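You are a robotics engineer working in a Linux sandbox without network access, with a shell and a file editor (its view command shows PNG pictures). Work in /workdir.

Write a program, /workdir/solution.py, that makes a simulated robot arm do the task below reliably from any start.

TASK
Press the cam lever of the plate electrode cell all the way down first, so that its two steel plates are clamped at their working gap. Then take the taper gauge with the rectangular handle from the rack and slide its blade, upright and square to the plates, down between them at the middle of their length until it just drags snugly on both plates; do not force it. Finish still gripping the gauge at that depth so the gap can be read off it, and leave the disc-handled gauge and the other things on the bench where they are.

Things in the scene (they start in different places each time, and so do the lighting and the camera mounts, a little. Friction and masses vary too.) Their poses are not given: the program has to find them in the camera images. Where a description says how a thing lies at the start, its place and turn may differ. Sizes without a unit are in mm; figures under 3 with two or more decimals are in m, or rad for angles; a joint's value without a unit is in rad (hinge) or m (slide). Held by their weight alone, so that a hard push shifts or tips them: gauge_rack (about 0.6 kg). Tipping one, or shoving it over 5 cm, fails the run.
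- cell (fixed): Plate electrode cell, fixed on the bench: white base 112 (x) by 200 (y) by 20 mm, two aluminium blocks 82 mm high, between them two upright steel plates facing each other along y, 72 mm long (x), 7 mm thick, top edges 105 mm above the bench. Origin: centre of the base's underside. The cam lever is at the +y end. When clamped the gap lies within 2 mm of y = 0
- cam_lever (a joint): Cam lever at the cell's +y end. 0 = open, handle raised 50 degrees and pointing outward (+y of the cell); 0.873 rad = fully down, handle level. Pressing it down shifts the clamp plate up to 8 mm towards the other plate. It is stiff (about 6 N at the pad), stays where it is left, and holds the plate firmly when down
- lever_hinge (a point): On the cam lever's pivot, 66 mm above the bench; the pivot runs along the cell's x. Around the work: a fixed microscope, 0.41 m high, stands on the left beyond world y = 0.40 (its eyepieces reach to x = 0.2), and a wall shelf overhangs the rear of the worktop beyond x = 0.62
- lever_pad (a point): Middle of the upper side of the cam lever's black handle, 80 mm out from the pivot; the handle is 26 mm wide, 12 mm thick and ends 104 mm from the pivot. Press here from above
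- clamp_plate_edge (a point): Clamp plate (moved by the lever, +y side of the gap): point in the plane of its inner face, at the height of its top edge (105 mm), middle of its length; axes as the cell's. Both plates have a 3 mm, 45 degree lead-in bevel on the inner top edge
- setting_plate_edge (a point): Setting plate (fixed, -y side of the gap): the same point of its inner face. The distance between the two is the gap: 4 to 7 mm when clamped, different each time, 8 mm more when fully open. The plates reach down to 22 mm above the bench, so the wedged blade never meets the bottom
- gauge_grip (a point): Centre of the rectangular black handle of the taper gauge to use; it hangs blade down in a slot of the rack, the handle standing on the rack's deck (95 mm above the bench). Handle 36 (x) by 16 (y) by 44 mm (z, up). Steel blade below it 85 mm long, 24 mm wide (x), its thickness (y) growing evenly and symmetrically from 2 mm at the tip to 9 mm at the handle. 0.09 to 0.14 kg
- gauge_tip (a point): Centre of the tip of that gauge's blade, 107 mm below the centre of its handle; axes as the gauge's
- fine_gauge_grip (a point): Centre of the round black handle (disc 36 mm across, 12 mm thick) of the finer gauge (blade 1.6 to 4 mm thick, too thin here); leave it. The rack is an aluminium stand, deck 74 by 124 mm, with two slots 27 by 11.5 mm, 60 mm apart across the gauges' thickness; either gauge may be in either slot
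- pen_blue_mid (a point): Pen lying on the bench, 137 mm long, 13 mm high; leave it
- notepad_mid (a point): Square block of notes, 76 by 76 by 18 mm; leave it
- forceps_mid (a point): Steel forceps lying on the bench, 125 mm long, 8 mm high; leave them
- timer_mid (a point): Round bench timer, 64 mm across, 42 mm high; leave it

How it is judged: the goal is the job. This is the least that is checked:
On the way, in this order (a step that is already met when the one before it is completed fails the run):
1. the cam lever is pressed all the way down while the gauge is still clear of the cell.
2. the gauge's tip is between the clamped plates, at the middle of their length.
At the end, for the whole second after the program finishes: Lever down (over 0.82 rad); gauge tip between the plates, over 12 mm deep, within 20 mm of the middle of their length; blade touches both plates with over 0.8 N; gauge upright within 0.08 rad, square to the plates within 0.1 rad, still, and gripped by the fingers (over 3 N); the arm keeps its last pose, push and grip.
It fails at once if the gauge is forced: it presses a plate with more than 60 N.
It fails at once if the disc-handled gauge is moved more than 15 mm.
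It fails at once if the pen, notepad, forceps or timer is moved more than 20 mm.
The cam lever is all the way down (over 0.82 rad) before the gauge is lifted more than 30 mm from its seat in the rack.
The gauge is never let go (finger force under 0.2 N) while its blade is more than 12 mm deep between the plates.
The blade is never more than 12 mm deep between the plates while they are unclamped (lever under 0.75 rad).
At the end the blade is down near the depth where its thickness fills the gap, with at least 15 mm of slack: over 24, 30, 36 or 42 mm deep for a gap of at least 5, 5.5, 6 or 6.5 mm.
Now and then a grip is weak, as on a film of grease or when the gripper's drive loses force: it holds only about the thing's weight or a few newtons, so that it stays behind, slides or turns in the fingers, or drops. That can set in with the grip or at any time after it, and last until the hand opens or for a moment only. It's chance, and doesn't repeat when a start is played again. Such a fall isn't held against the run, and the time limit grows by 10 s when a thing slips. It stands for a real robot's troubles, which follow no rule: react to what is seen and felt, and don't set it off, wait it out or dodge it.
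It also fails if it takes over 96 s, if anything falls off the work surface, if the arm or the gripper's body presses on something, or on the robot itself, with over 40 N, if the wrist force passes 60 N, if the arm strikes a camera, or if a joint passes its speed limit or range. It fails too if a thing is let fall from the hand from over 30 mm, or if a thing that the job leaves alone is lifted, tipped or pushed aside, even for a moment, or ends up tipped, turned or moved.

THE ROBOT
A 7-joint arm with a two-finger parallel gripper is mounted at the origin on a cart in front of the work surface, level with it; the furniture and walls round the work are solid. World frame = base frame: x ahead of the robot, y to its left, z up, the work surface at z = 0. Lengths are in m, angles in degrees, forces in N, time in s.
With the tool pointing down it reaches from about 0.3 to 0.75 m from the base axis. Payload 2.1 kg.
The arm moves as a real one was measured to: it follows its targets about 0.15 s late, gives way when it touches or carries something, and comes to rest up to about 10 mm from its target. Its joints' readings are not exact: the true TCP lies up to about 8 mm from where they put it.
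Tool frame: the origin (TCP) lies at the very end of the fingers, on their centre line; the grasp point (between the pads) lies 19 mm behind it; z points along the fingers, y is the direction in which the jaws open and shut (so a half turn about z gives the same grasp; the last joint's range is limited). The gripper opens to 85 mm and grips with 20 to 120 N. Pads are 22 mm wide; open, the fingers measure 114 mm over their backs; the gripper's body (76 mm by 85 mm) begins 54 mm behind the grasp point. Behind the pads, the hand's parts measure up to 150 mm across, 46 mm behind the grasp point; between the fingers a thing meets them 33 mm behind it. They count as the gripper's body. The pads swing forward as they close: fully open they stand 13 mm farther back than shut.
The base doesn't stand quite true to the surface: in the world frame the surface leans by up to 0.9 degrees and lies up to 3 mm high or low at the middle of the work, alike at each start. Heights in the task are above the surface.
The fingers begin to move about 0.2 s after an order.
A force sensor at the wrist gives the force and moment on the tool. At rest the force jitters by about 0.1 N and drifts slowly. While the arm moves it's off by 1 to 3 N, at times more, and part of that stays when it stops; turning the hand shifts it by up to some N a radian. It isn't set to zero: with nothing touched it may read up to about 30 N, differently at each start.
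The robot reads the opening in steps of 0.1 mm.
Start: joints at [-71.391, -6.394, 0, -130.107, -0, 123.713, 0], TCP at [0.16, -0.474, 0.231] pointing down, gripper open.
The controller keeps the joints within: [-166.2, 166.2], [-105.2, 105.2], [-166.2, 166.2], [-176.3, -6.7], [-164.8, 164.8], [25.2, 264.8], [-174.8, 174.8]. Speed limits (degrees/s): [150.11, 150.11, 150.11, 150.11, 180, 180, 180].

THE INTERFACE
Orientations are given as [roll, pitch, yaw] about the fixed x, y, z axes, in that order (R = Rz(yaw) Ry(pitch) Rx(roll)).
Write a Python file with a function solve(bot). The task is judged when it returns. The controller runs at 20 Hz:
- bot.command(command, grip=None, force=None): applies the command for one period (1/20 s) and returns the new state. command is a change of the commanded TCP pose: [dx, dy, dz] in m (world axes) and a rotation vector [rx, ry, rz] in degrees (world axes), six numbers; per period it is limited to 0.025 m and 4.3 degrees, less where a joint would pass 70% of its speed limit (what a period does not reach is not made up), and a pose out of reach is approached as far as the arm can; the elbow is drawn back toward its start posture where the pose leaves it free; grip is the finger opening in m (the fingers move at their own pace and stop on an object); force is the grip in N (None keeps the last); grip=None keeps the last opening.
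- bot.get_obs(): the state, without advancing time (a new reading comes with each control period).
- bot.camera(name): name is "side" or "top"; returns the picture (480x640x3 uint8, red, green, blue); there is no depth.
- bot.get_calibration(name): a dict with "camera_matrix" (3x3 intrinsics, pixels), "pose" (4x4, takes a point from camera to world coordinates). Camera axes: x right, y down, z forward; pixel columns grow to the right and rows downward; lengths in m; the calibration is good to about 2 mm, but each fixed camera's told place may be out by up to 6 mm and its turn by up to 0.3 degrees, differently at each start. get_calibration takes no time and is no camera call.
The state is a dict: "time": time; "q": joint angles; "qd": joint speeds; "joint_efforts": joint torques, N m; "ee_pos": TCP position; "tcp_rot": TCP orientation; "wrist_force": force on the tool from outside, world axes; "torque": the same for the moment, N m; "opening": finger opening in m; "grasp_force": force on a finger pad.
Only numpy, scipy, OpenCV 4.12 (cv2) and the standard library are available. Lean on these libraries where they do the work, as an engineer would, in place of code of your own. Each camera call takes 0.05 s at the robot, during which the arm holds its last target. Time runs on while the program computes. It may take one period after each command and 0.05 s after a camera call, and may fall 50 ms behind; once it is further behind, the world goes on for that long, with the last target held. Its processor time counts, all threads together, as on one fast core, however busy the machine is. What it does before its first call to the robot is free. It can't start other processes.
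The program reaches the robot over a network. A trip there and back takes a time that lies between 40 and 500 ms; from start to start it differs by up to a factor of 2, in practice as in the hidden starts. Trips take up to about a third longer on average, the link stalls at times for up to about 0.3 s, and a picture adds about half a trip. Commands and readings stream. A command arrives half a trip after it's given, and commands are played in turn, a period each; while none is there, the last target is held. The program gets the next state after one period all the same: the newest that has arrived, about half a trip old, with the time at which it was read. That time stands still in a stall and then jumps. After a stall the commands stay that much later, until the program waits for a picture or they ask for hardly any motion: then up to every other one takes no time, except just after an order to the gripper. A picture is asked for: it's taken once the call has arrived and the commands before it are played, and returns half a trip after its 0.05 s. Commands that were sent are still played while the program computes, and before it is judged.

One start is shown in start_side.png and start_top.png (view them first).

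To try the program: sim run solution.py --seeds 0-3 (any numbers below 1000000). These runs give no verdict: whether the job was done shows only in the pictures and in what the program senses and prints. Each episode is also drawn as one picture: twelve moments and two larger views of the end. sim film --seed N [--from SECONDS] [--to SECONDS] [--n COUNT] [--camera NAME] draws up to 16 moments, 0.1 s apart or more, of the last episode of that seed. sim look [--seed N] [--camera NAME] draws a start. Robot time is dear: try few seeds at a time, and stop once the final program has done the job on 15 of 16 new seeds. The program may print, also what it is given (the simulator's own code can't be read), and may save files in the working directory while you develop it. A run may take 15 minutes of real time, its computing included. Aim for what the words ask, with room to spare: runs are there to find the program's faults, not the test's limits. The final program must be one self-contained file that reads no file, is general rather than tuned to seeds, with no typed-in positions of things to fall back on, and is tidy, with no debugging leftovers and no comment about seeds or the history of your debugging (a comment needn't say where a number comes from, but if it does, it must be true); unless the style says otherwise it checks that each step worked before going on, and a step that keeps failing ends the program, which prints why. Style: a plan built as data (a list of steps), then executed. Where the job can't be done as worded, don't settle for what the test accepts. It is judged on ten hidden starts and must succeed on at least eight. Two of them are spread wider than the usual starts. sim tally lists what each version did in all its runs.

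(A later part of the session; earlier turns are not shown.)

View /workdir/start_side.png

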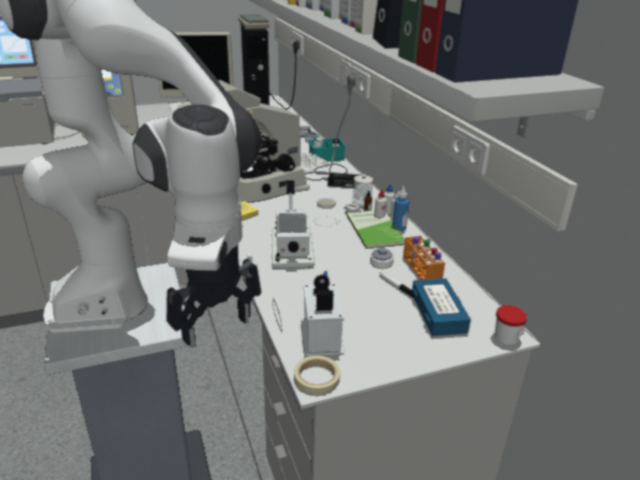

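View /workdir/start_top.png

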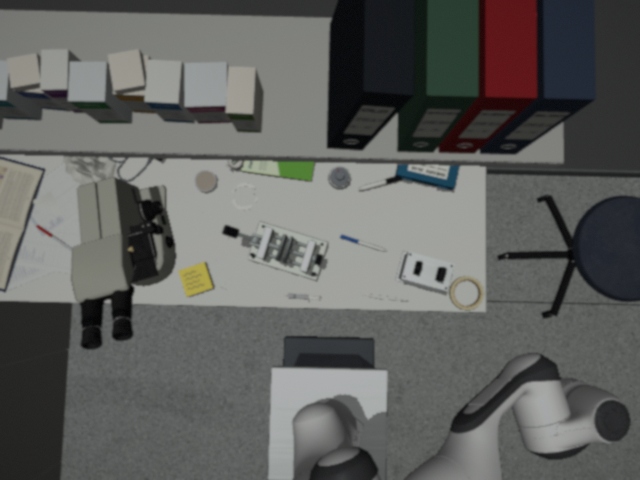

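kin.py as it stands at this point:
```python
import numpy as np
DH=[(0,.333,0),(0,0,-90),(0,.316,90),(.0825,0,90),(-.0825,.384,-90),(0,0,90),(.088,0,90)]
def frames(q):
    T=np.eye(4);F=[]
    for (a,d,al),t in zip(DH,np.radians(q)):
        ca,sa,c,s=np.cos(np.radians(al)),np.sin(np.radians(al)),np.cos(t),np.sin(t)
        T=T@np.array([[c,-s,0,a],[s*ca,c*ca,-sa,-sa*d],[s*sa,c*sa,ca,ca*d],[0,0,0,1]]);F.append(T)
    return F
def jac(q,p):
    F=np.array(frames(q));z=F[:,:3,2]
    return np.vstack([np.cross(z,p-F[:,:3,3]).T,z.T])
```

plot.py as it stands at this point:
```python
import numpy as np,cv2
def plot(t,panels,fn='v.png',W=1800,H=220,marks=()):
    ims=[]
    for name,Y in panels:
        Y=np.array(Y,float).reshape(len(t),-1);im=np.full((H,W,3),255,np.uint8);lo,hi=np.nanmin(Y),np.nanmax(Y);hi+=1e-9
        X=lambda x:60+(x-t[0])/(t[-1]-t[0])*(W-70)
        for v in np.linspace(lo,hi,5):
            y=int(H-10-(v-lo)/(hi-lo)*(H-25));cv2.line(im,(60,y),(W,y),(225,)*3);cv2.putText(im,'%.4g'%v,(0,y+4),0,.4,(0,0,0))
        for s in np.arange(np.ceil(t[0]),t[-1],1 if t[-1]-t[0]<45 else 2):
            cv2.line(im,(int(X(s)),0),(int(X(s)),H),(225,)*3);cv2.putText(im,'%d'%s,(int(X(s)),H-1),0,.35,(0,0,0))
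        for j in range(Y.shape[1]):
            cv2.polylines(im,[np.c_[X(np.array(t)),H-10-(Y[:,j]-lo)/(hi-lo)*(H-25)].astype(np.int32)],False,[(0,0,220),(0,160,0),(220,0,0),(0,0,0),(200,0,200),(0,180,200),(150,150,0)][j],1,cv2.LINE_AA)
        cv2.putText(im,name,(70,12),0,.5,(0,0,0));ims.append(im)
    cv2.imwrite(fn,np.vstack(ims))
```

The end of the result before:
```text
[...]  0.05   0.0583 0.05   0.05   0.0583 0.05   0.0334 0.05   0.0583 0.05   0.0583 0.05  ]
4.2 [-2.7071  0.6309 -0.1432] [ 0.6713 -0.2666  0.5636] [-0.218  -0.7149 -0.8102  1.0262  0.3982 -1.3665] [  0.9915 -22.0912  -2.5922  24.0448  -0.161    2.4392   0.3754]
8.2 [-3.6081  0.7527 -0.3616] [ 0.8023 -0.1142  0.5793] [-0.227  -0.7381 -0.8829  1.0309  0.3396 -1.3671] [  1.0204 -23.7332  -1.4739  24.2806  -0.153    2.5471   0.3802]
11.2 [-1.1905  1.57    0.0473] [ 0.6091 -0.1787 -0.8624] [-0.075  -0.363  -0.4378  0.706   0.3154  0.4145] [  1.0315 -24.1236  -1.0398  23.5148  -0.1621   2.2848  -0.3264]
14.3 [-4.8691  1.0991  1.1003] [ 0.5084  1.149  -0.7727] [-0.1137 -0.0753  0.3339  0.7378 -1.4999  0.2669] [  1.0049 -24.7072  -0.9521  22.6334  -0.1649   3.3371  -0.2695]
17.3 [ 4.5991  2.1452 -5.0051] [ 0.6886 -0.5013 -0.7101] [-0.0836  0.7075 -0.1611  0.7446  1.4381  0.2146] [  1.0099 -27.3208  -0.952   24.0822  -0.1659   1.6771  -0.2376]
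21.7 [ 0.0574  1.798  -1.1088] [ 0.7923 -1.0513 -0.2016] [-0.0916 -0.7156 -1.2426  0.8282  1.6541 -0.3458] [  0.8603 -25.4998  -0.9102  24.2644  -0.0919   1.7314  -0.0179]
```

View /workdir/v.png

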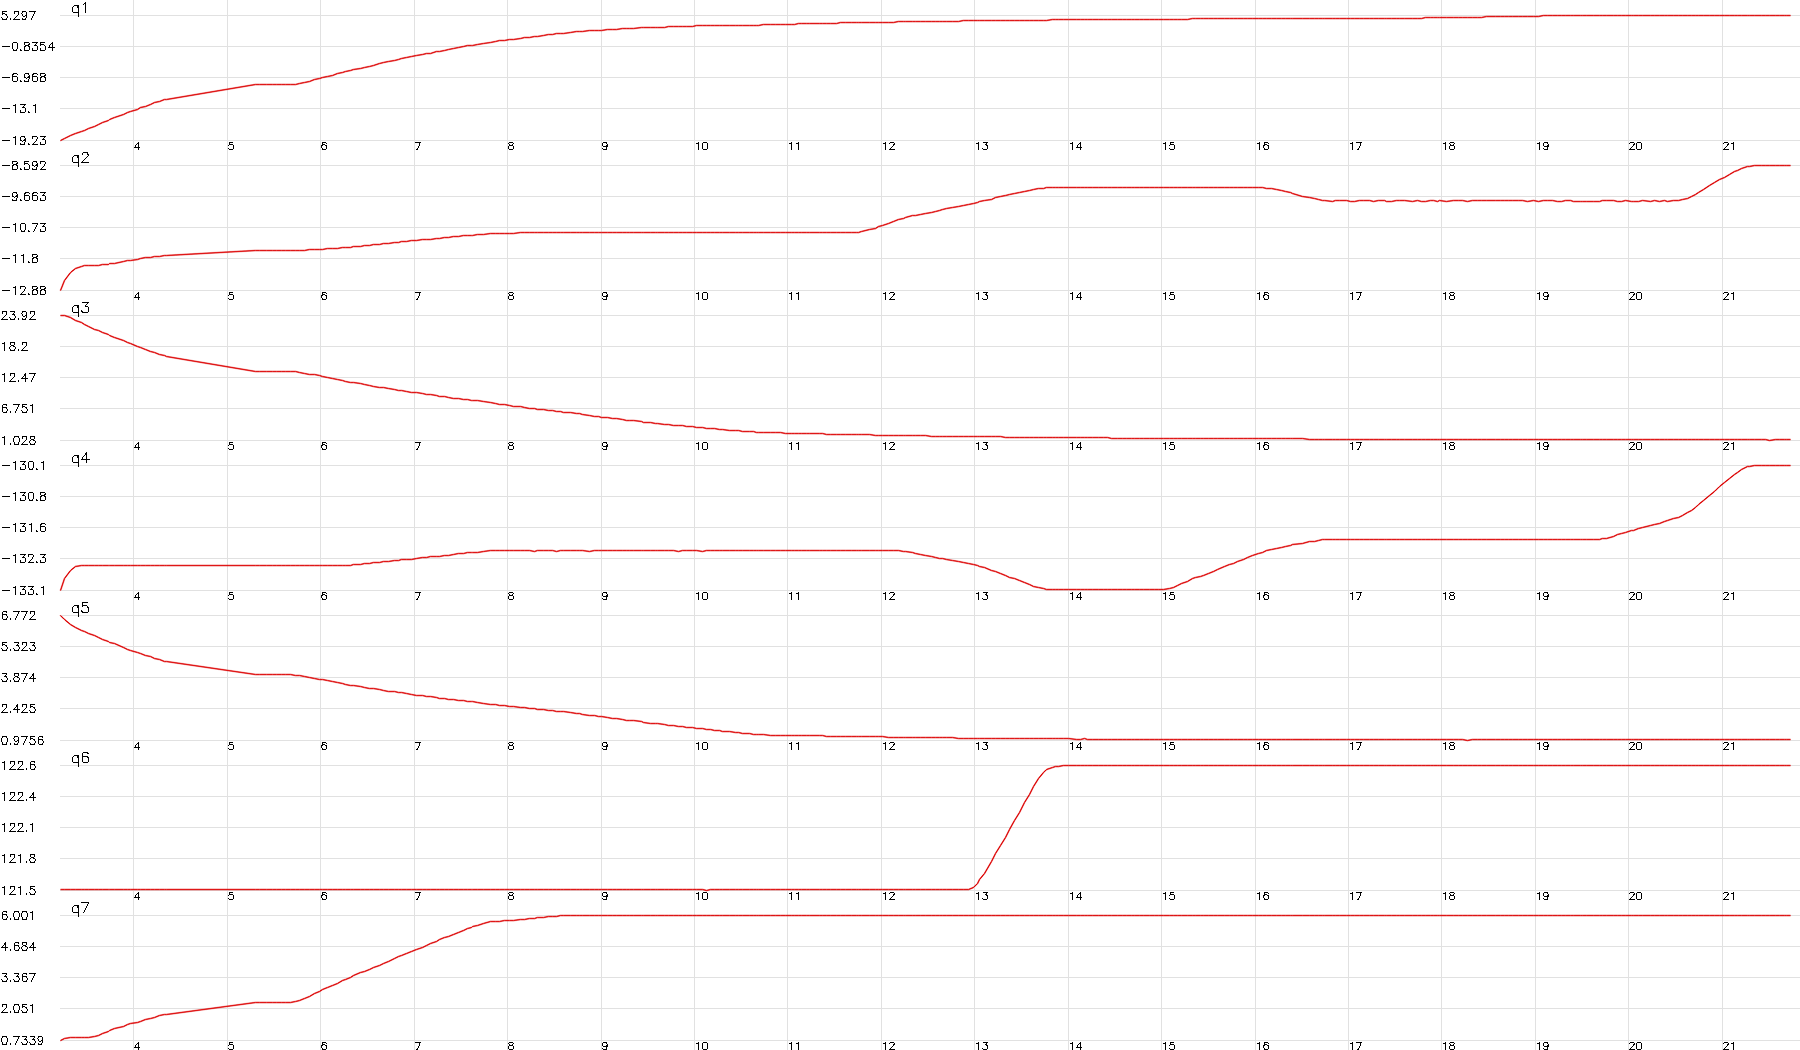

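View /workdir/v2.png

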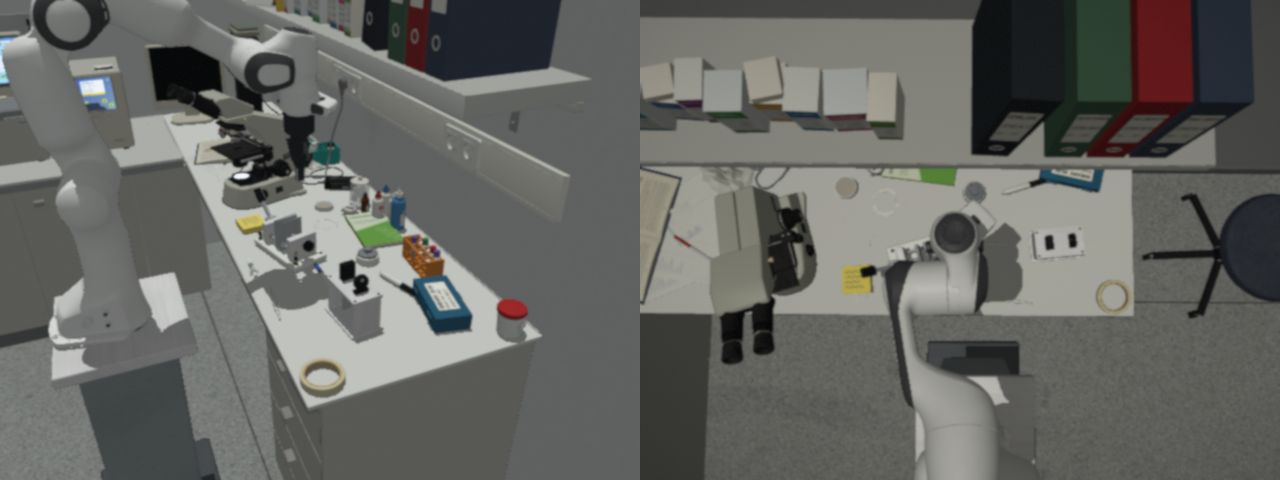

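```bash
cd /workdir; python3 - <<'E'
import pickle,numpy as np
from kin import *
from plot import plot
from scipy.spatial.transform import Rotation as Rot
np.set_printoptions(precision=3,suppress=True,linewidth=170)
L,I=pickle.load(open('exp1.pkl','rb'))
R0=Rot.from_euler('xyz',[180,0,0],degrees=True)
Kq=np.diag([40,30,50,25,35,25,10.]);Kx=np.diag([750,750,750,15,15,15.])
T=[];t=[];E=[]
for i in range(75,len(L)):
    l=L[i];e=-np.r_[l['ee_pos']-L[i-8]['cmd'],(Rot.from_euler('xyz',l['tcp_rot'],degrees=True)*R0.inv()).as_rotvec()]
    J=jac(l['q'],l['ee_pos']);F=frames(l['q'])[-1];Jf=jac(l['q'],F[:3,3]+.107*F[:3,2]);K=Kq+Jf.T@Kx@Jf
    dq=np.linalg.solve(np.vstack([J,K[0]]),np.r_[e,l['joint_efforts'][0]])
    T.append(K@dq);t.append(l['time']);E.append(l['joint_efforts'])
T=np.array(T);E=np.array(E)
plot(t,[('j%d spring, effort-offset'%(j+1),np.c_[T[:,j],E[:,j]-np.median((E-T)[200:,j])]) for j in range(7)],H=170)
E
```

View /workdir/v.png

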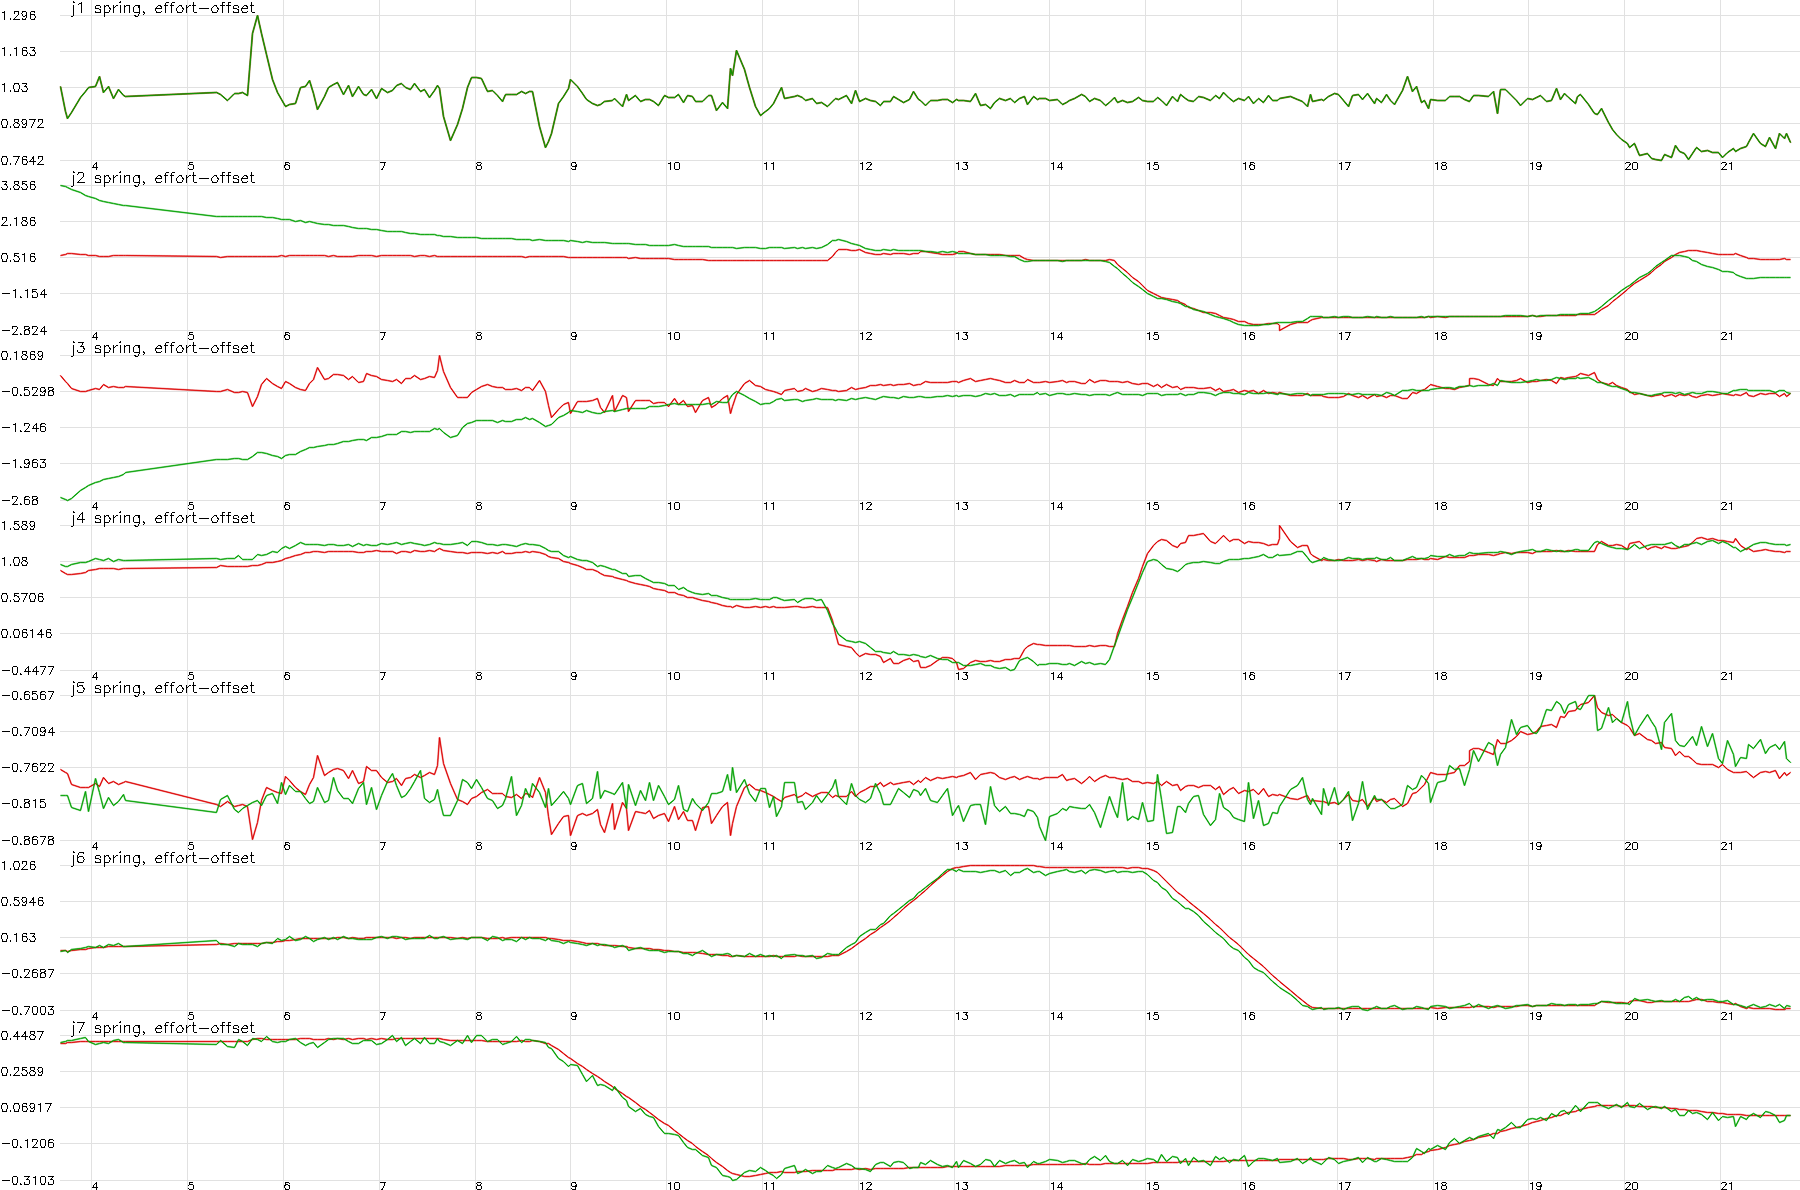

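```bash
cd /workdir; cat > p1.py <<'E'
"""Clamp the plate electrode cell, then gauge its gap with the rectangular-handled taper gauge.

The cameras give the places of the cell and the rack to about a centimetre. The fingers then
feel the fixed cell, which ties the cameras' frame to the arm's own and measures the gap. The
blade is lowered with the arm yielding sideways until it drags at the depth that the gap implies.
The job itself is the list PLAN at the end of the file. Units: m, rad, N, s unless marked.
"""
from collections import deque, namedtuple
from itertools import permutations

import cv2
import numpy as np
from scipy.spatial.transform import Rotation

cv2.setNumThreads(1)

MM = 1e-3
DT = 0.05
X, Y, Z = np.eye(3)

# Cell, in its own frame.
PLATE_TOP, PLATE_LENGTH, PLATE_THICKNESS, BEVEL = 105 * MM, 72 * MM, 7 * MM, 3 * MM
HINGE = np.array([0, 88, 66]) * MM
LEVER_RISE, PAD_RADIUS, PAD_HALF_THICKNESS = np.radians(50), 80 * MM, 6 * MM
KNOB = np.array([0, -90, 62]) * MM

# Rack and gauge.
DECK, SLOT_OFFSET = 95 * MM, 30 * MM
HANDLE_THICKNESS, HANDLE_HEIGHT = 16 * MM, 44 * MM
BLADE_LENGTH, BLADE_TIP, BLADE_ROOT = 85 * MM, 2 * MM, 9 * MM

# Hand. It leans back throughout, which keeps the wrist clear of the wall shelf.
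LEAN = np.radians(8)
FINGER_HALF_WIDTH = 11 * MM
GRIP_HEIGHT = 13 * MM       # finger tips above the handle's underside
GRIP_FORCE = 80.0


class StepFailed(Exception):
    """A step did not work. `resume` names the step to go on from, if not the same one."""

    def __init__(self, why, resume=None):
        super().__init__(why)
        self.resume = resume


def require(condition, why, resume=None):
    if not condition:
        raise StepFailed(why, resume)


def turn(axis, angle):
    return Rotation.from_rotvec(axis * angle).as_matrix()


def dead_zone(value, width):
    return value - np.clip(value, -width, width)


class Frame:
    """An upright frame: an origin and a turn about the vertical."""

    def __init__(self, origin, yaw):
        self.origin, self.yaw = np.array(origin, float), yaw
        self.R = turn(Z, yaw)
        self.x, self.y = self.R[:, 0], self.R[:, 1]

    def world(self, point):
        return self.origin + np.asarray(point) @ self.R.T

    def local(self, point):
        return (point - self.origin) @ self.R

    def shifted(self, offset):
        return Frame(self.origin + offset, self.yaw)


# ---------------------------------------------------------------- shapes of the things

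Part = namedtuple("Part", "material layer vertices faces normals centres")
SHADED = ("base", "alu", "steel")   # their faces differ in brightness with their direction


def solid(material, layer, bottom, top):
    """Convex solid between two matching outlines (mm). Higher layers are painted later."""
    n = len(bottom)
    vertices = np.vstack([bottom, top]) * MM
    faces = [list(range(n)), list(range(n, 2 * n))]
    faces += [[i, (i + 1) % n, n + (i + 1) % n, n + i] for i in range(n)]
    a, b, c = vertices[np.array([f[:3] for f in faces]).T]
    normals = np.cross(b - a, c - a)
    centres = np.array([vertices[f].mean(0) for f in faces])
    normals *= np.sign(((centres - vertices.mean(0)) * normals).sum(1))[:, None]
    return Part(material, layer, vertices, faces, normals, centres)


def rectangle(centre, length, width):
    return centre + np.array([[-1, -1, 0], [1, -1, 0], [1, 1, 0], [-1, 1, 0]]) * (length, width, 0) / 2


def box(material, layer, centre, size):
    outline = rectangle(np.array(centre), *size[:2])
    return solid(material, layer, outline - Z * size[2] / 2, outline + Z * size[2] / 2)


def cylinder(material, layer, centre, radius, length, axis):
    angle = np.linspace(0, 2 * np.pi, 12, endpoint=False)[:, None]
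    outline = centre + radius * (np.cos(angle) * X + np.sin(angle) * np.cross(axis, X))
    return solid(material, layer, outline - axis * length / 2, outline + axis * length / 2)


def cell_shape():
    """The unclamped cell without its lever. Sizes the task leaves out were fitted to pictures."""
    parts = [box("base", 0, (0, 0, 10), (112, 200, 20)),
             box("rod", 2, (0, 87, 62), (30, 34, 24)),
             cylinder("black", 3, KNOB / MM, 13, 14, Y)]
    for s, plate_y in ((1, 13.4), (-1, -5.4)):
        parts += [cylinder("screw", 1, (44.3, s * 84.4, 21), 2.9, 2, Z),
                  cylinder("black", 1, (-40, s * 87, 30.5), 4.3, 21, Z),
                  box("alu", 3, (0, s * 60, 51), (83, 18.5, 62)),
                  box("steel", 3, (0, plate_y, 63.5), (72, 7, 83))]
        parts += [cylinder("rod", 2, (x, s * 33, z), 6, 44, Y) for x, z in ((27, 27), (-27, 27), (0, 57))]
    return parts


def rack_shape(slot):
    """The rack, with the rectangular handle in its +y (slot = 1) or -y (slot = -1) slot."""
    parts = [box("base", 0, (0, 0, 3), (82, 129, 6)),
             box("alu", 2, (0, 0, 92.5), (74, 124, 5)),
             box("black", 4, (0, 30 * slot, 117), (36, 16, 44)),
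             box("black", 3, (0, -30 * slot, 98.5), (33, 9, 7)),
             cylinder("black", 4, (0, -30 * slot, 119), 18, 12, Y)]
    for s in (1, -1):
        parts.append(box("alu", 1, (0, s * 55.2, 48), (69.5, 5, 84)))
        parts += [cylinder("screw", 3, (x, s * 56, 95.5), 2.8, 1, Z) for x in (30, -30)]
    return parts


# ---------------------------------------------------------------- vision

def high_pass(image):
    return image - cv2.GaussianBlur(image, (0, 0), 2.0)


class View:
    """One calibrated picture, to which drawn shapes are fitted."""
    SUPERSAMPLE = 4

    def __init__(self, picture, calibration):
        self.picture = picture
        self.grey = np.sqrt(picture.mean(2, dtype=np.float32))
        self.K = np.array(calibration["camera_matrix"])
        pose = np.array(calibration["pose"])
        self.R, self.eye = pose[:3, :3], pose[:3, 3]

    def project(self, points):
        q = (points - self.eye) @ self.R @ self.K.T
        return q[..., :2] / q[..., 2:]

    def at_height(self, pixel, z):
        ray = self.R @ np.linalg.solve(self.K, [*pixel, 1.0])
        return self.eye + ray * (z - self.eye[2]) / ray[2]

    def dark_spots(self):
        """(pixel, area) of small dark patches over the part of the bench that is in reach."""
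        value = self.picture.max(2)
        ratio = value / np.maximum(cv2.medianBlur(value, 41), 1)
        spots = []
        for level in (0.3, 0.45, 0.6):
            _, _, stats, pixels = cv2.connectedComponentsWithStats((ratio < level).astype(np.uint8))
            for area, pixel in zip(stats[:, cv2.CC_STAT_AREA], pixels):
                if 20 < area < 260:
                    x, y, _ = self.at_height(pixel, DECK)
                    if 0.28 < x < 0.70 and abs(y) < 0.48:
                        spots = [s for s in spots if np.hypot(*(s[0] - pixel)) > 1.5] + [(pixel, area)]
        return spots

    def window(self, parts, R, t, margin=3):
        """Top left pixel and mask of the region that the shape covers."""
        outlines = [self.project(p.vertices @ R.T + t) for p in parts]
        points = np.vstack(outlines)
        size = self.grey.shape[::-1]
        low = np.clip(points.min(0).astype(int) - margin, 0, np.subtract(size, 8))
        high = np.clip(points.max(0).astype(int) + margin + 2, low + 8, size)
        mask = np.zeros((high - low)[::-1], np.uint8)
        for outline in outlines:
            cv2.fillConvexPoly(mask, cv2.convexHull(np.round(outline - low).astype(np.int32)), 1)
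        return low, cv2.dilate(mask, np.ones((2 * margin + 1,) * 2, np.uint8)) > 0

    def draw(self, parts, R, t, window):
        """How much of each pixel each kind of surface covers, blurred as the camera blurs."""
        low, mask = window
        h, w = mask.shape
        n = self.SUPERSAMPLE
        eye = (self.eye - t) @ R
        canvas, labels = np.zeros((h * n, w * n), np.uint8), {}
        for p in sorted(parts, key=lambda p: (p.layer, -np.linalg.norm(p.centres.mean(0) - eye))):
            pixels = np.round(((self.project(p.vertices @ R.T + t) - low + 0.5) * n - 0.5) * 16).astype(np.int32)
            for i in np.flatnonzero(((eye - p.centres) * p.normals).sum(1) > 0):
                kind = p.material, np.abs(p.normals[i]).argmax() if p.material in SHADED else 0
                label = labels.setdefault(kind, len(labels) + 1)
                cv2.fillConvexPoly(canvas, pixels[p.faces[i]], label, cv2.LINE_8, 4)
        cover = [cv2.resize(cv2.compare(canvas, label, cv2.CMP_EQ), (w, h), interpolation=cv2.INTER_AREA)
                 for label in labels.values()]
        return [cv2.GaussianBlur(c.astype(np.float32) / 255, (0, 0), 1.0) for c in cover]

    def residual(self, parts, R, t, window):
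        """What the shape leaves unexplained, each surface taking the brightness that suits it."""
        (u, v), mask = window
        seen = high_pass(self.grey[v:v + mask.shape[0], u:u + mask.shape[1]])[mask]
        drawn = np.stack([high_pass(c)[mask] for c in self.draw(parts, R, t, window)], 1)
        levels = np.linalg.solve(drawn.T @ drawn + 1e-3 * np.eye(drawn.shape[1]), drawn.T @ seen)
        return (seen - drawn @ levels) / (seen.std() + 1e-6)

    def misfit(self, parts, frame):
        """0 for a perfect match, 1 for none."""
        window = self.window(parts, frame.R, frame.origin)
        return float(np.mean(self.residual(parts, frame.R, frame.origin, window) ** 2))

    def fit(self, parts, frame):
        """Refine place and turn on the bench: robust Gauss-Newton, in steps the pixels resolve."""
        window = self.window(parts, frame.R, frame.origin)
        pose, scale = np.r_[frame.origin[:2], frame.yaw], np.array([1.2 * MM, 1.2 * MM, 0.015])

        def residual(p):
            return self.residual(parts, turn(Z, p[2]), np.r_[p[:2], 0], window)

        for _ in range(7):
            r = residual(pose)
            weight = 1 / np.hypot(1, r / 0.4)
            J = np.stack([residual(pose + d) - residual(pose - d) for d in np.diag(scale)], 1) / 2
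            step = np.linalg.lstsq(J * weight[:, None], -r * weight, rcond=None)[0]
            pose += np.clip(1.3 * step, -3, 3) * scale
            if np.abs(step).max() < 0.12:
                break
        return Frame(np.r_[pose[:2], 0], pose[2])

    def refind(self, parts, frame):
        """Fit a shape that another camera has placed to within a few centimetres."""
        (u, v), mask = window = self.window(parts, frame.R, frame.origin)
        h, w = mask.shape
        reach = min(10, u, v, self.grey.shape[1] - u - w, self.grey.shape[0] - v - h)
        seen = high_pass(self.grey[v - reach:v + h + reach, u - reach:u + w + reach])
        drawn = np.stack([high_pass(c) for c in self.draw(parts, frame.R, frame.origin, window)], -1)
        drawn = drawn.reshape(h * w, -1)
        basis, strength, _ = np.linalg.svd(drawn, full_matrices=False)
        score = sum(cv2.matchTemplate(seen, b.reshape(h, w).copy(), cv2.TM_CCORR) ** 2
                    for b in basis.T[strength > 0.3])
        shift = np.array(cv2.minMaxLoc(score)[3]) - reach
        middle = frame.origin + Z * DECK / 2
        return self.fit(parts, frame.shifted(self.at_height(self.project(middle) + shift, DECK / 2) - middle))


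def heading(direction):
    """Yaw of the frame whose y axis points along `direction`."""
    return np.arctan2(-direction[0], direction[1])


def find_cell(top, spots, shape):
    """The cell in the top view, starting from its two black ends: lever pad and setting knob."""
    pad_height = HINGE[2] + PAD_RADIUS * np.sin(LEVER_RISE)
    guesses = []
    for (pad, pad_area), (knob, knob_area) in permutations(spots, 2):
        if pad_area > 70 and knob_area < 130:
            end = top.at_height(knob, KNOB[2])
            along = top.at_height(pad, pad_height) - end
            if 0.215 < np.hypot(*along[:2]) < 0.265 and along[1] > 0:
                yaw = heading(along)
                guesses.append(Frame(end - turn(Z, yaw) @ KNOB, yaw))
    require(guesses, "no cell in the top picture")
    guesses.sort(key=lambda f: top.misfit(shape, f))
    cell = min((top.fit(shape, f) for f in guesses[:2]), key=lambda f: top.misfit(shape, f))
    require(top.misfit(shape, cell) < 0.8, "nothing in the top picture matches the cell")
    return cell


def find_rack(top, side, spots, cell):
    """The rack as each camera sees it, and the slot that holds the rectangular handle."""
    shapes = {slot: rack_shape(slot) for slot in (1, -1)}
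    handles = [top.at_height(pixel, DECK + HANDLE_HEIGHT / 2) for pixel, area in spots if area > 35]
    guesses = [Frame((a + b) / 2 * (1, 1, 0), heading(a - b)) for a, b in permutations(handles, 2)
               if a[1] > b[1] and abs(np.linalg.norm(a - b) - 2 * SLOT_OFFSET) < 8 * MM]
    guesses = [f for f in guesses if np.linalg.norm(f.origin - cell.origin) > 0.12]
    require(guesses, "no rack in the top picture")
    _, guess, shape = min(((top.misfit(s, f), f, s) for f in guesses for s in shapes.values()), key=lambda g: g[0])
    from_top = top.fit(shape, guess)
    from_side = side.refind(shape, from_top)
    misfit = {slot: top.misfit(s, from_top) + side.misfit(s, from_side) for slot, s in shapes.items()}
    slot = min(misfit, key=misfit.get)
    if shapes[slot] is not shape:
        from_top, from_side = top.fit(shapes[slot], from_top), side.fit(shapes[slot], from_side)
    require(misfit[slot] < 1.5, "nothing in the pictures matches the rack")
    return from_top, from_side, slot


E
cat > p2.py <<'E'
# ---------------------------------------------------------------- arm

class Arm:
    """Makes the measured tool pose follow a reference, in spite of joint friction and delay.

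    The arm acts as a spring between its target and its joints, which stick until the spring
    overcomes their friction. Whenever a joint is to reverse, the target is therefore shifted by
    what it takes to reload the spring; slow integral action removes the rest of the error.
    """
    LINKS = [(0, 0.333, 0), (0, 0, -1), (0, 0.316, 1), (0.0825, 0, 1),      # a, d, twist in
             (-0.0825, 0.384, -1), (0, 0, 1), (0.088, 0, 1)]                # quarter turns
    FLANGE = 0.107
    JOINT_SPRING = np.diag([40.0, 30, 50, 25, 35, 25, 10])
    FLANGE_SPRING = np.diag([750.0, 750, 750, 15, 15, 15])
    FRICTION = np.array([0.7, 1.25, 0.5, 0.7, 0.6, 0.75, 0.3])     # N m, set low so as not to hunt
    REVERSAL = np.radians(0.03)     # joint travel over which the friction term turns round
    ELBOW_RETURN = 3.2              # time constant of the elbow's drift to its start posture
    GAIN = 1.3                      # integral gain, 1/s
    YIELD = 3.0 * MM                # speed per newton along axes that give way

    def __init__(self, bot):
        self.bot = bot
        self.forces = deque(maxlen=8)
        self.read(bot.get_obs())
        self.ref_pos, self.ref_rot = self.pos.copy(), self.rot
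        self.trail = deque([(self.ref_pos, self.ref_rot)] * 14, maxlen=14)
        self.loading = np.zeros(7)
        self.error = np.zeros(6)
        self.tare()

    def read(self, state):
        self.state = state
        self.pos = np.array(state["ee_pos"])
        self.rot = Rotation.from_euler("xyz", state["tcp_rot"], degrees=True).as_matrix()
        self.opening, self.squeeze = state["opening"], state["grasp_force"]
        self.forces.append(np.array(state["wrist_force"]))

    def tare(self):
        self.zero = np.mean(self.forces, axis=0)

    def force(self, samples=3):
        return np.mean(list(self.forces)[-samples:], axis=0) - self.zero

    def look(self, name):
        return View(self.bot.camera(name), self.bot.get_calibration(name))

    def jacobians(self):
        """Jacobians of the tool point and of the flange."""
        T, frames = np.eye(4), []
        for (a, d, twist), q in zip(self.LINKS, np.radians(self.state["q"])):
            c, s, ct, st = np.cos(q), np.sin(q), 1 - abs(twist), twist
            T = T @ [[c, -s, 0, a], [s * ct, c * ct, -st, -st * d], [s * st, c * st, ct, ct * d], [0, 0, 0, 1]]
            frames.append(T)
        axes, origins = np.array(frames)[:, :3, 2], np.array(frames)[:, :3, 3]
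        flange = origins[-1] + self.FLANGE * axes[-1]
        return [np.hstack([np.cross(axes, point - origins), axes]).T for point in (self.pos, flange)]

    def tracking_error(self):
        """Error against the nearest of the references old enough to have been carried out."""
        past = list(self.trail)[:-5]
        errors = np.hstack([np.array([p for p, _ in past]) - self.pos,
                            Rotation.from_matrix([r @ self.rot.T for _, r in past]).as_rotvec()])
        return errors[np.linalg.norm(errors * [1, 1, 1, 0.1, 0.1, 0.1], axis=1).argmin()]

    def tick(self, move=(0, 0, 0), spin=(0, 0, 0), press=(), soft=(), slack=0.6, grip=None, force=None):
        """Advance the reference by one period's `move` and `spin`.

        Along the axes in `press` the arm is a plain spring, so that it can lean on things.
        Along those in `soft` it gives way to any force over `slack`.
        """
        twist = np.r_[move, spin].astype(float)
        self.error = self.tracking_error()
        error = self.error.copy()
        for axis in press:
            error[:3] -= axis * (axis @ error[:3])
        for axis in soft:
            push = dead_zone(axis @ self.force(), slack)
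            if push:
                twist[:3] += axis * np.clip(push, -5, 5) * self.YIELD * DT
                error[:3] -= axis * (axis @ error[:3])
                self.ref_pos = self.ref_pos + axis * (axis @ (self.pos - self.ref_pos))
                self.trail.extend([(p + axis * (axis @ (self.pos - p)), r) for p, r in self.trail])
        self.ref_pos = self.ref_pos + twist[:3]
        self.ref_rot = Rotation.from_rotvec(twist[3:]).as_matrix() @ self.ref_rot
        self.trail.append((self.ref_pos, self.ref_rot))

        fast = np.linalg.norm(self.trail[0][0] - self.ref_pos) > 0.07
        limit = np.repeat([8 * MM, 0.03], 3)
        twist += np.clip(error, -limit, limit) * self.GAIN * DT * (not fast)

        J, J_flange = self.jacobians()
        inverse = np.linalg.pinv(J)
        elbow = (np.eye(7) - inverse @ J)[2]
        drift = -dead_zone(np.radians(self.state["q"][2]), 0.02) * DT / self.ELBOW_RETURN
        joint_step = inverse @ twist + elbow / max(elbow[2], 0.1) * drift
        loading = np.clip(self.loading + np.clip(joint_step / self.REVERSAL, -0.7, 0.7), -1, 1)
        spring = self.JOINT_SPRING + J_flange.T @ self.FLANGE_SPRING @ J_flange
        twist += J @ np.linalg.solve(spring, self.FRICTION * (loading - self.loading))
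        self.loading = loading
        self.read(self.bot.command([*twist[:3], *np.degrees(twist[3:])], grip=grip, force=force))

    def wait(self, seconds, **how):
        for _ in range(round(seconds / DT)):
            self.tick(**how)

    def glide(self, *points, rot=None, speed=0.3, until=None, **how):
        """Follow straight lines through `points`, easing in and out. True if `until` stopped it."""
        path = np.array([self.ref_pos, *points])
        stations = np.r_[0, np.cumsum(np.linalg.norm(np.diff(path, axis=0), axis=1) + 1e-9)]
        spin = np.zeros(3) if rot is None else Rotation.from_matrix(rot @ self.ref_rot.T).as_rotvec()
        cruise = max(stations[-1] / speed, np.linalg.norm(spin) / 0.8, DT)
        ramp = np.hanning(3 + round(2.2 * np.sqrt(speed) / DT))
        shares = np.convolve(np.ones(int(np.ceil(cruise / DT))), ramp[1:-1])
        shares /= shares.sum()
        along = np.r_[0, np.cumsum(shares)] * stations[-1]
        moves = np.diff([np.interp(along, stations, path[:, i]) for i in range(3)]).T
        for move, share in zip(moves, shares):
            self.tick(move, spin * share, **how)
            if until and until():
                return True
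        return False

    def settle(self, tolerance=1.5 * MM, timeout=2.5, **how):
        """Wait until the tool is at its reference; false if it does not get there."""
        for i in range(round(timeout / DT)):
            self.tick(**how)
            if (i >= 8 and np.linalg.norm(self.ref_pos - self.pos) < tolerance
                    and np.linalg.norm(self.error[3:]) < 0.01):
                return True
        return np.linalg.norm(self.ref_pos - self.pos) < 3 * tolerance

    def touch(self, direction, reach, threshold=2.5, speed=14 * MM):
        """Advance until something pushes back; returns where the tool then is, or None."""
        if self.glide(self.ref_pos + direction * reach, speed=speed, press=[direction],
                      until=lambda: -direction @ self.force(2) > threshold):
            return self.pos.copy()
        return None


E
cat > mock.py <<'E'
import numpy as np
from kin import *
from scipy.spatial.transform import Rotation as Rot
class Mock:
    def __init__(s,n=6,fs=1.):
        s.q=np.radians([-71.391,-6.394,0,-130.107,0,123.713,0]);s.qc=s.q.copy();s.p,s.R=s.fk(s.q);s.n=n;s.buf=[];s.t=0;s.v=np.zeros(7)
        s.f=np.array([.9,1.45,.7,.8,.75,.9,.38])*fs;s.b=np.array([.1,-.85,0.1,.47,0,.1,.04]);s.log=[];s.buf=[s.obs()]*n
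    def fk(s,q):
        T=frames(np.degrees(q))[-1];return T[:3,3]+.2804*T[:3,2],T[:3,:3]
    def obs(s):
        p,R=s.fk(s.q);return dict(time=s.t,q=np.degrees(s.q),ee_pos=p,tcp_rot=Rot.from_matrix(R).as_euler('xyz',degrees=True),opening=.08,grasp_force=0,wrist_force=np.zeros(3))
    def get_obs(s):return s.buf[0]
    def command(s,c,grip=None,force=None):
        c=np.array(c);s.p=s.p+c[:3];s.R=Rot.from_rotvec(c[3:],degrees=True).as_matrix()@s.R
        for k in range(3):
            p,R=s.fk(s.qc);J=jac(np.degrees(s.qc),p);Ji=np.linalg.pinv(J)
            s.qc=s.qc+Ji@np.r_[s.p-p,Rot.from_matrix(s.R@R.T).as_rotvec()]
            if k==0:
                n=(np.eye(7)-Ji@J)[2];s.qc-=n/n[2]*s.qc[2]*.05/3.2
        F=frames(np.degrees(s.q))[-1];Jf=jac(np.degrees(s.q),F[:3,3]+.107*F[:3,2])
        K=np.diag([40,30,50,25,35,25,10.])+Jf.T@np.diag([750,750,750,15,15,15.])@Jf
        D=np.diag([4,6,5,5,3,2,1.])+Jf.T@np.diag([37,37,37,2,2,2.])@Jf
        for k in range(4):
            tau=K@(s.qc-s.q)-s.b
            for it in range(15):
                for j in range(7):
                    r=tau[j]-D[j]@s.v+D[j,j]*s.v[j];s.v[j]=(r-np.clip(r,-s.f[j],s.f[j]))/D[j,j]
            s.q=s.q+s.v*.0125
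        s.t+=.05;s.buf=s.buf[1:]+[s.obs()];return s.buf[0]
E
cat > t3.py <<'E'
exec(open('p1.py').read()+open('p2.py').read())
from mock import Mock
from plot import plot
P=[]
for n,fs in((5,.8),(7,1),(10,1.2)):
    a=Arm(Mock(n,fs));L=[];t0=a.tick
    def tk(*x,**k):
        t0(*x,**k);L.append(np.r_[a.error[:3]*1e3,np.degrees(a.error[3:])])
    a.tick=tk
    R=turn(Z,.2)@turn(Y,-LEAN)@turn(X,np.pi)
    a.glide([.48,-.2,.2],rot=R);a.wait(2);a.glide([.48,-.2,.11],speed=.06);a.wait(3);a.glide([.48,-.2,.21],speed=.04);a.glide([.5,.1,.21],rot=turn(Z,-.4)@R,speed=.2);a.wait(2);a.glide([.5,.1,.15],speed=.012);a.wait(2)
    L=np.array(L);P+=[('pos n=%d'%n,np.clip(L[:,:3],-6,6)),('rot',np.clip(L[:,3:],-2,2))]
plot(np.arange(len(L))*.05,P)
E
cat > t4.py <<'E'
exec(open('p1.py').read())
import pickle,glob,time
np.set_printoptions(precision=4,suppress=True,linewidth=170)
for f in sorted(glob.glob('data/g*')):
    d=pickle.load(open(f,'rb'));t=time.process_time();top,side=[View(d[n][0],d[n+'_cal']) for n in('top','side')]
    sp=top.dark_spots();sh=cell_shape();c=find_cell(top,sp,sh);cs=side.refind(sh,c);r,rs,slot=find_rack(top,side,sp,c);t=time.process_time()-t
    print(f[5:8],'%.2f'%t,c.origin[:2],'%.2f'%np.degrees(c.yaw),(cs.origin-c.origin)[:2]*1e3,'%.2f | %.2f %.2f'%(np.degrees(cs.yaw-c.yaw),top.misfit(sh,c),side.misfit(sh,cs)),slot,(rs.origin-r.origin)[:2]*1e3,'%.2f'%np.degrees(rs.yaw-r.yaw),np.round([v.misfit(rack_shape(s),F) for s in(slot,-slot) for v,F in((top,r),(side,rs))],2))
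E
export OMP_NUM_THREADS=1; python3 t3.py; python3 t4.py
```

View /workdir/v.png

```text
g00 0.50 [0.4696 0.1318] 15.88 [-9.1561 -8.4772] -0.04 | 0.45 0.36 1 [-8.1738 -8.7014] -0.22 [0.31 0.63 0.47 0.75]
g01 0.71 [0.4678 0.1039] -8.31 [  5.1084 -22.5992] -0.15 | 0.42 0.41 1 [  5.6126 -21.5718] -1.06 [0.37 0.6  0.55 0.7 ]
g02 0.65 [0.484  0.1145] -14.07 [-3.5495  3.0837] 0.09 | 0.40 0.43 -1 [-2.27    1.5011] -0.32 [0.38 0.64 0.49 0.78]
g03 0.56 [0.5043 0.1212] 11.00 [ -0.2083 -10.4476] -0.29 | 0.21 0.38 -1 [-1.3023 -6.471 ] -0.33 [0.28 0.55 0.45 0.67]
g04 0.46 [0.5011 0.1199] -1.75 [  0.2882 -10.1559] 0.17 | 0.18 0.29 -1 [  1.5716 -12.7709] 0.31 [0.32 0.35 0.44 0.54]
g05 0.59 [0.5301 0.0915] -6.43 [-1.4055  1.977 ] 0.11 | 0.27 0.35 1 [-1.0394 -3.1862] 0.13 [0.28 0.49 0.46 0.63]
g06 0.67 [0.5047 0.1621] 12.75 [4.8093 3.1514] -0.12 | 0.25 0.34 1 [3.0705 2.8742] 0.12 [0.18 0.56 0.38 0.72]
g07 0.44 [0.494  0.1228] -9.32 [-8.5374 -3.8356] -0.57 | 0.20 0.35 1 [-8.2368 -3.9533] -0.59 [0.27 0.35 0.48 0.51]
g08 0.62 [0.4685 0.1553] 9.79 [ -0.1647 -16.6482] -0.21 | 0.28 0.30 -1 [  0.3358 -12.3554] -0.01 [0.34 0.4  0.46 0.6 ]
g09 0.56 [0.5256 0.0813] -14.68 [-15.8947  -5.0922] 0.22 | 0.31 0.37 1 [-12.9317  -6.2946] 0.24 [0.29 0.38 0.45 0.58]
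g10 0.71 [0.4735 0.0771] -12.33 [-3.5111  1.7522] 0.37 | 0.37 0.36 1 [-2.5939 -1.5017] 0.45 [0.34 0.42 0.52 0.71]
g11 0.72 [0.4894 0.0991] -16.03 [8.8269 4.6432] 0.12 | 0.32 0.55 1 [10.0388  1.9146] 1.65 [0.39 0.55 0.49 0.79]
g12 0.46 [0.4925 0.1413] -11.28 [-10.5658  -9.4598] 0.17 | 0.21 0.39 -1 [-7.5356 -9.2665] -0.08 [0.31 0.56 0.47 0.61]
g13 0.34 [0.5349 0.1262] -8.29 [-8.4857 -6.8028] -0.08 | 0.20 0.34 -1 [-7.6898 -7.9091] -0.05 [0.2  0.49 0.4  0.63]
```

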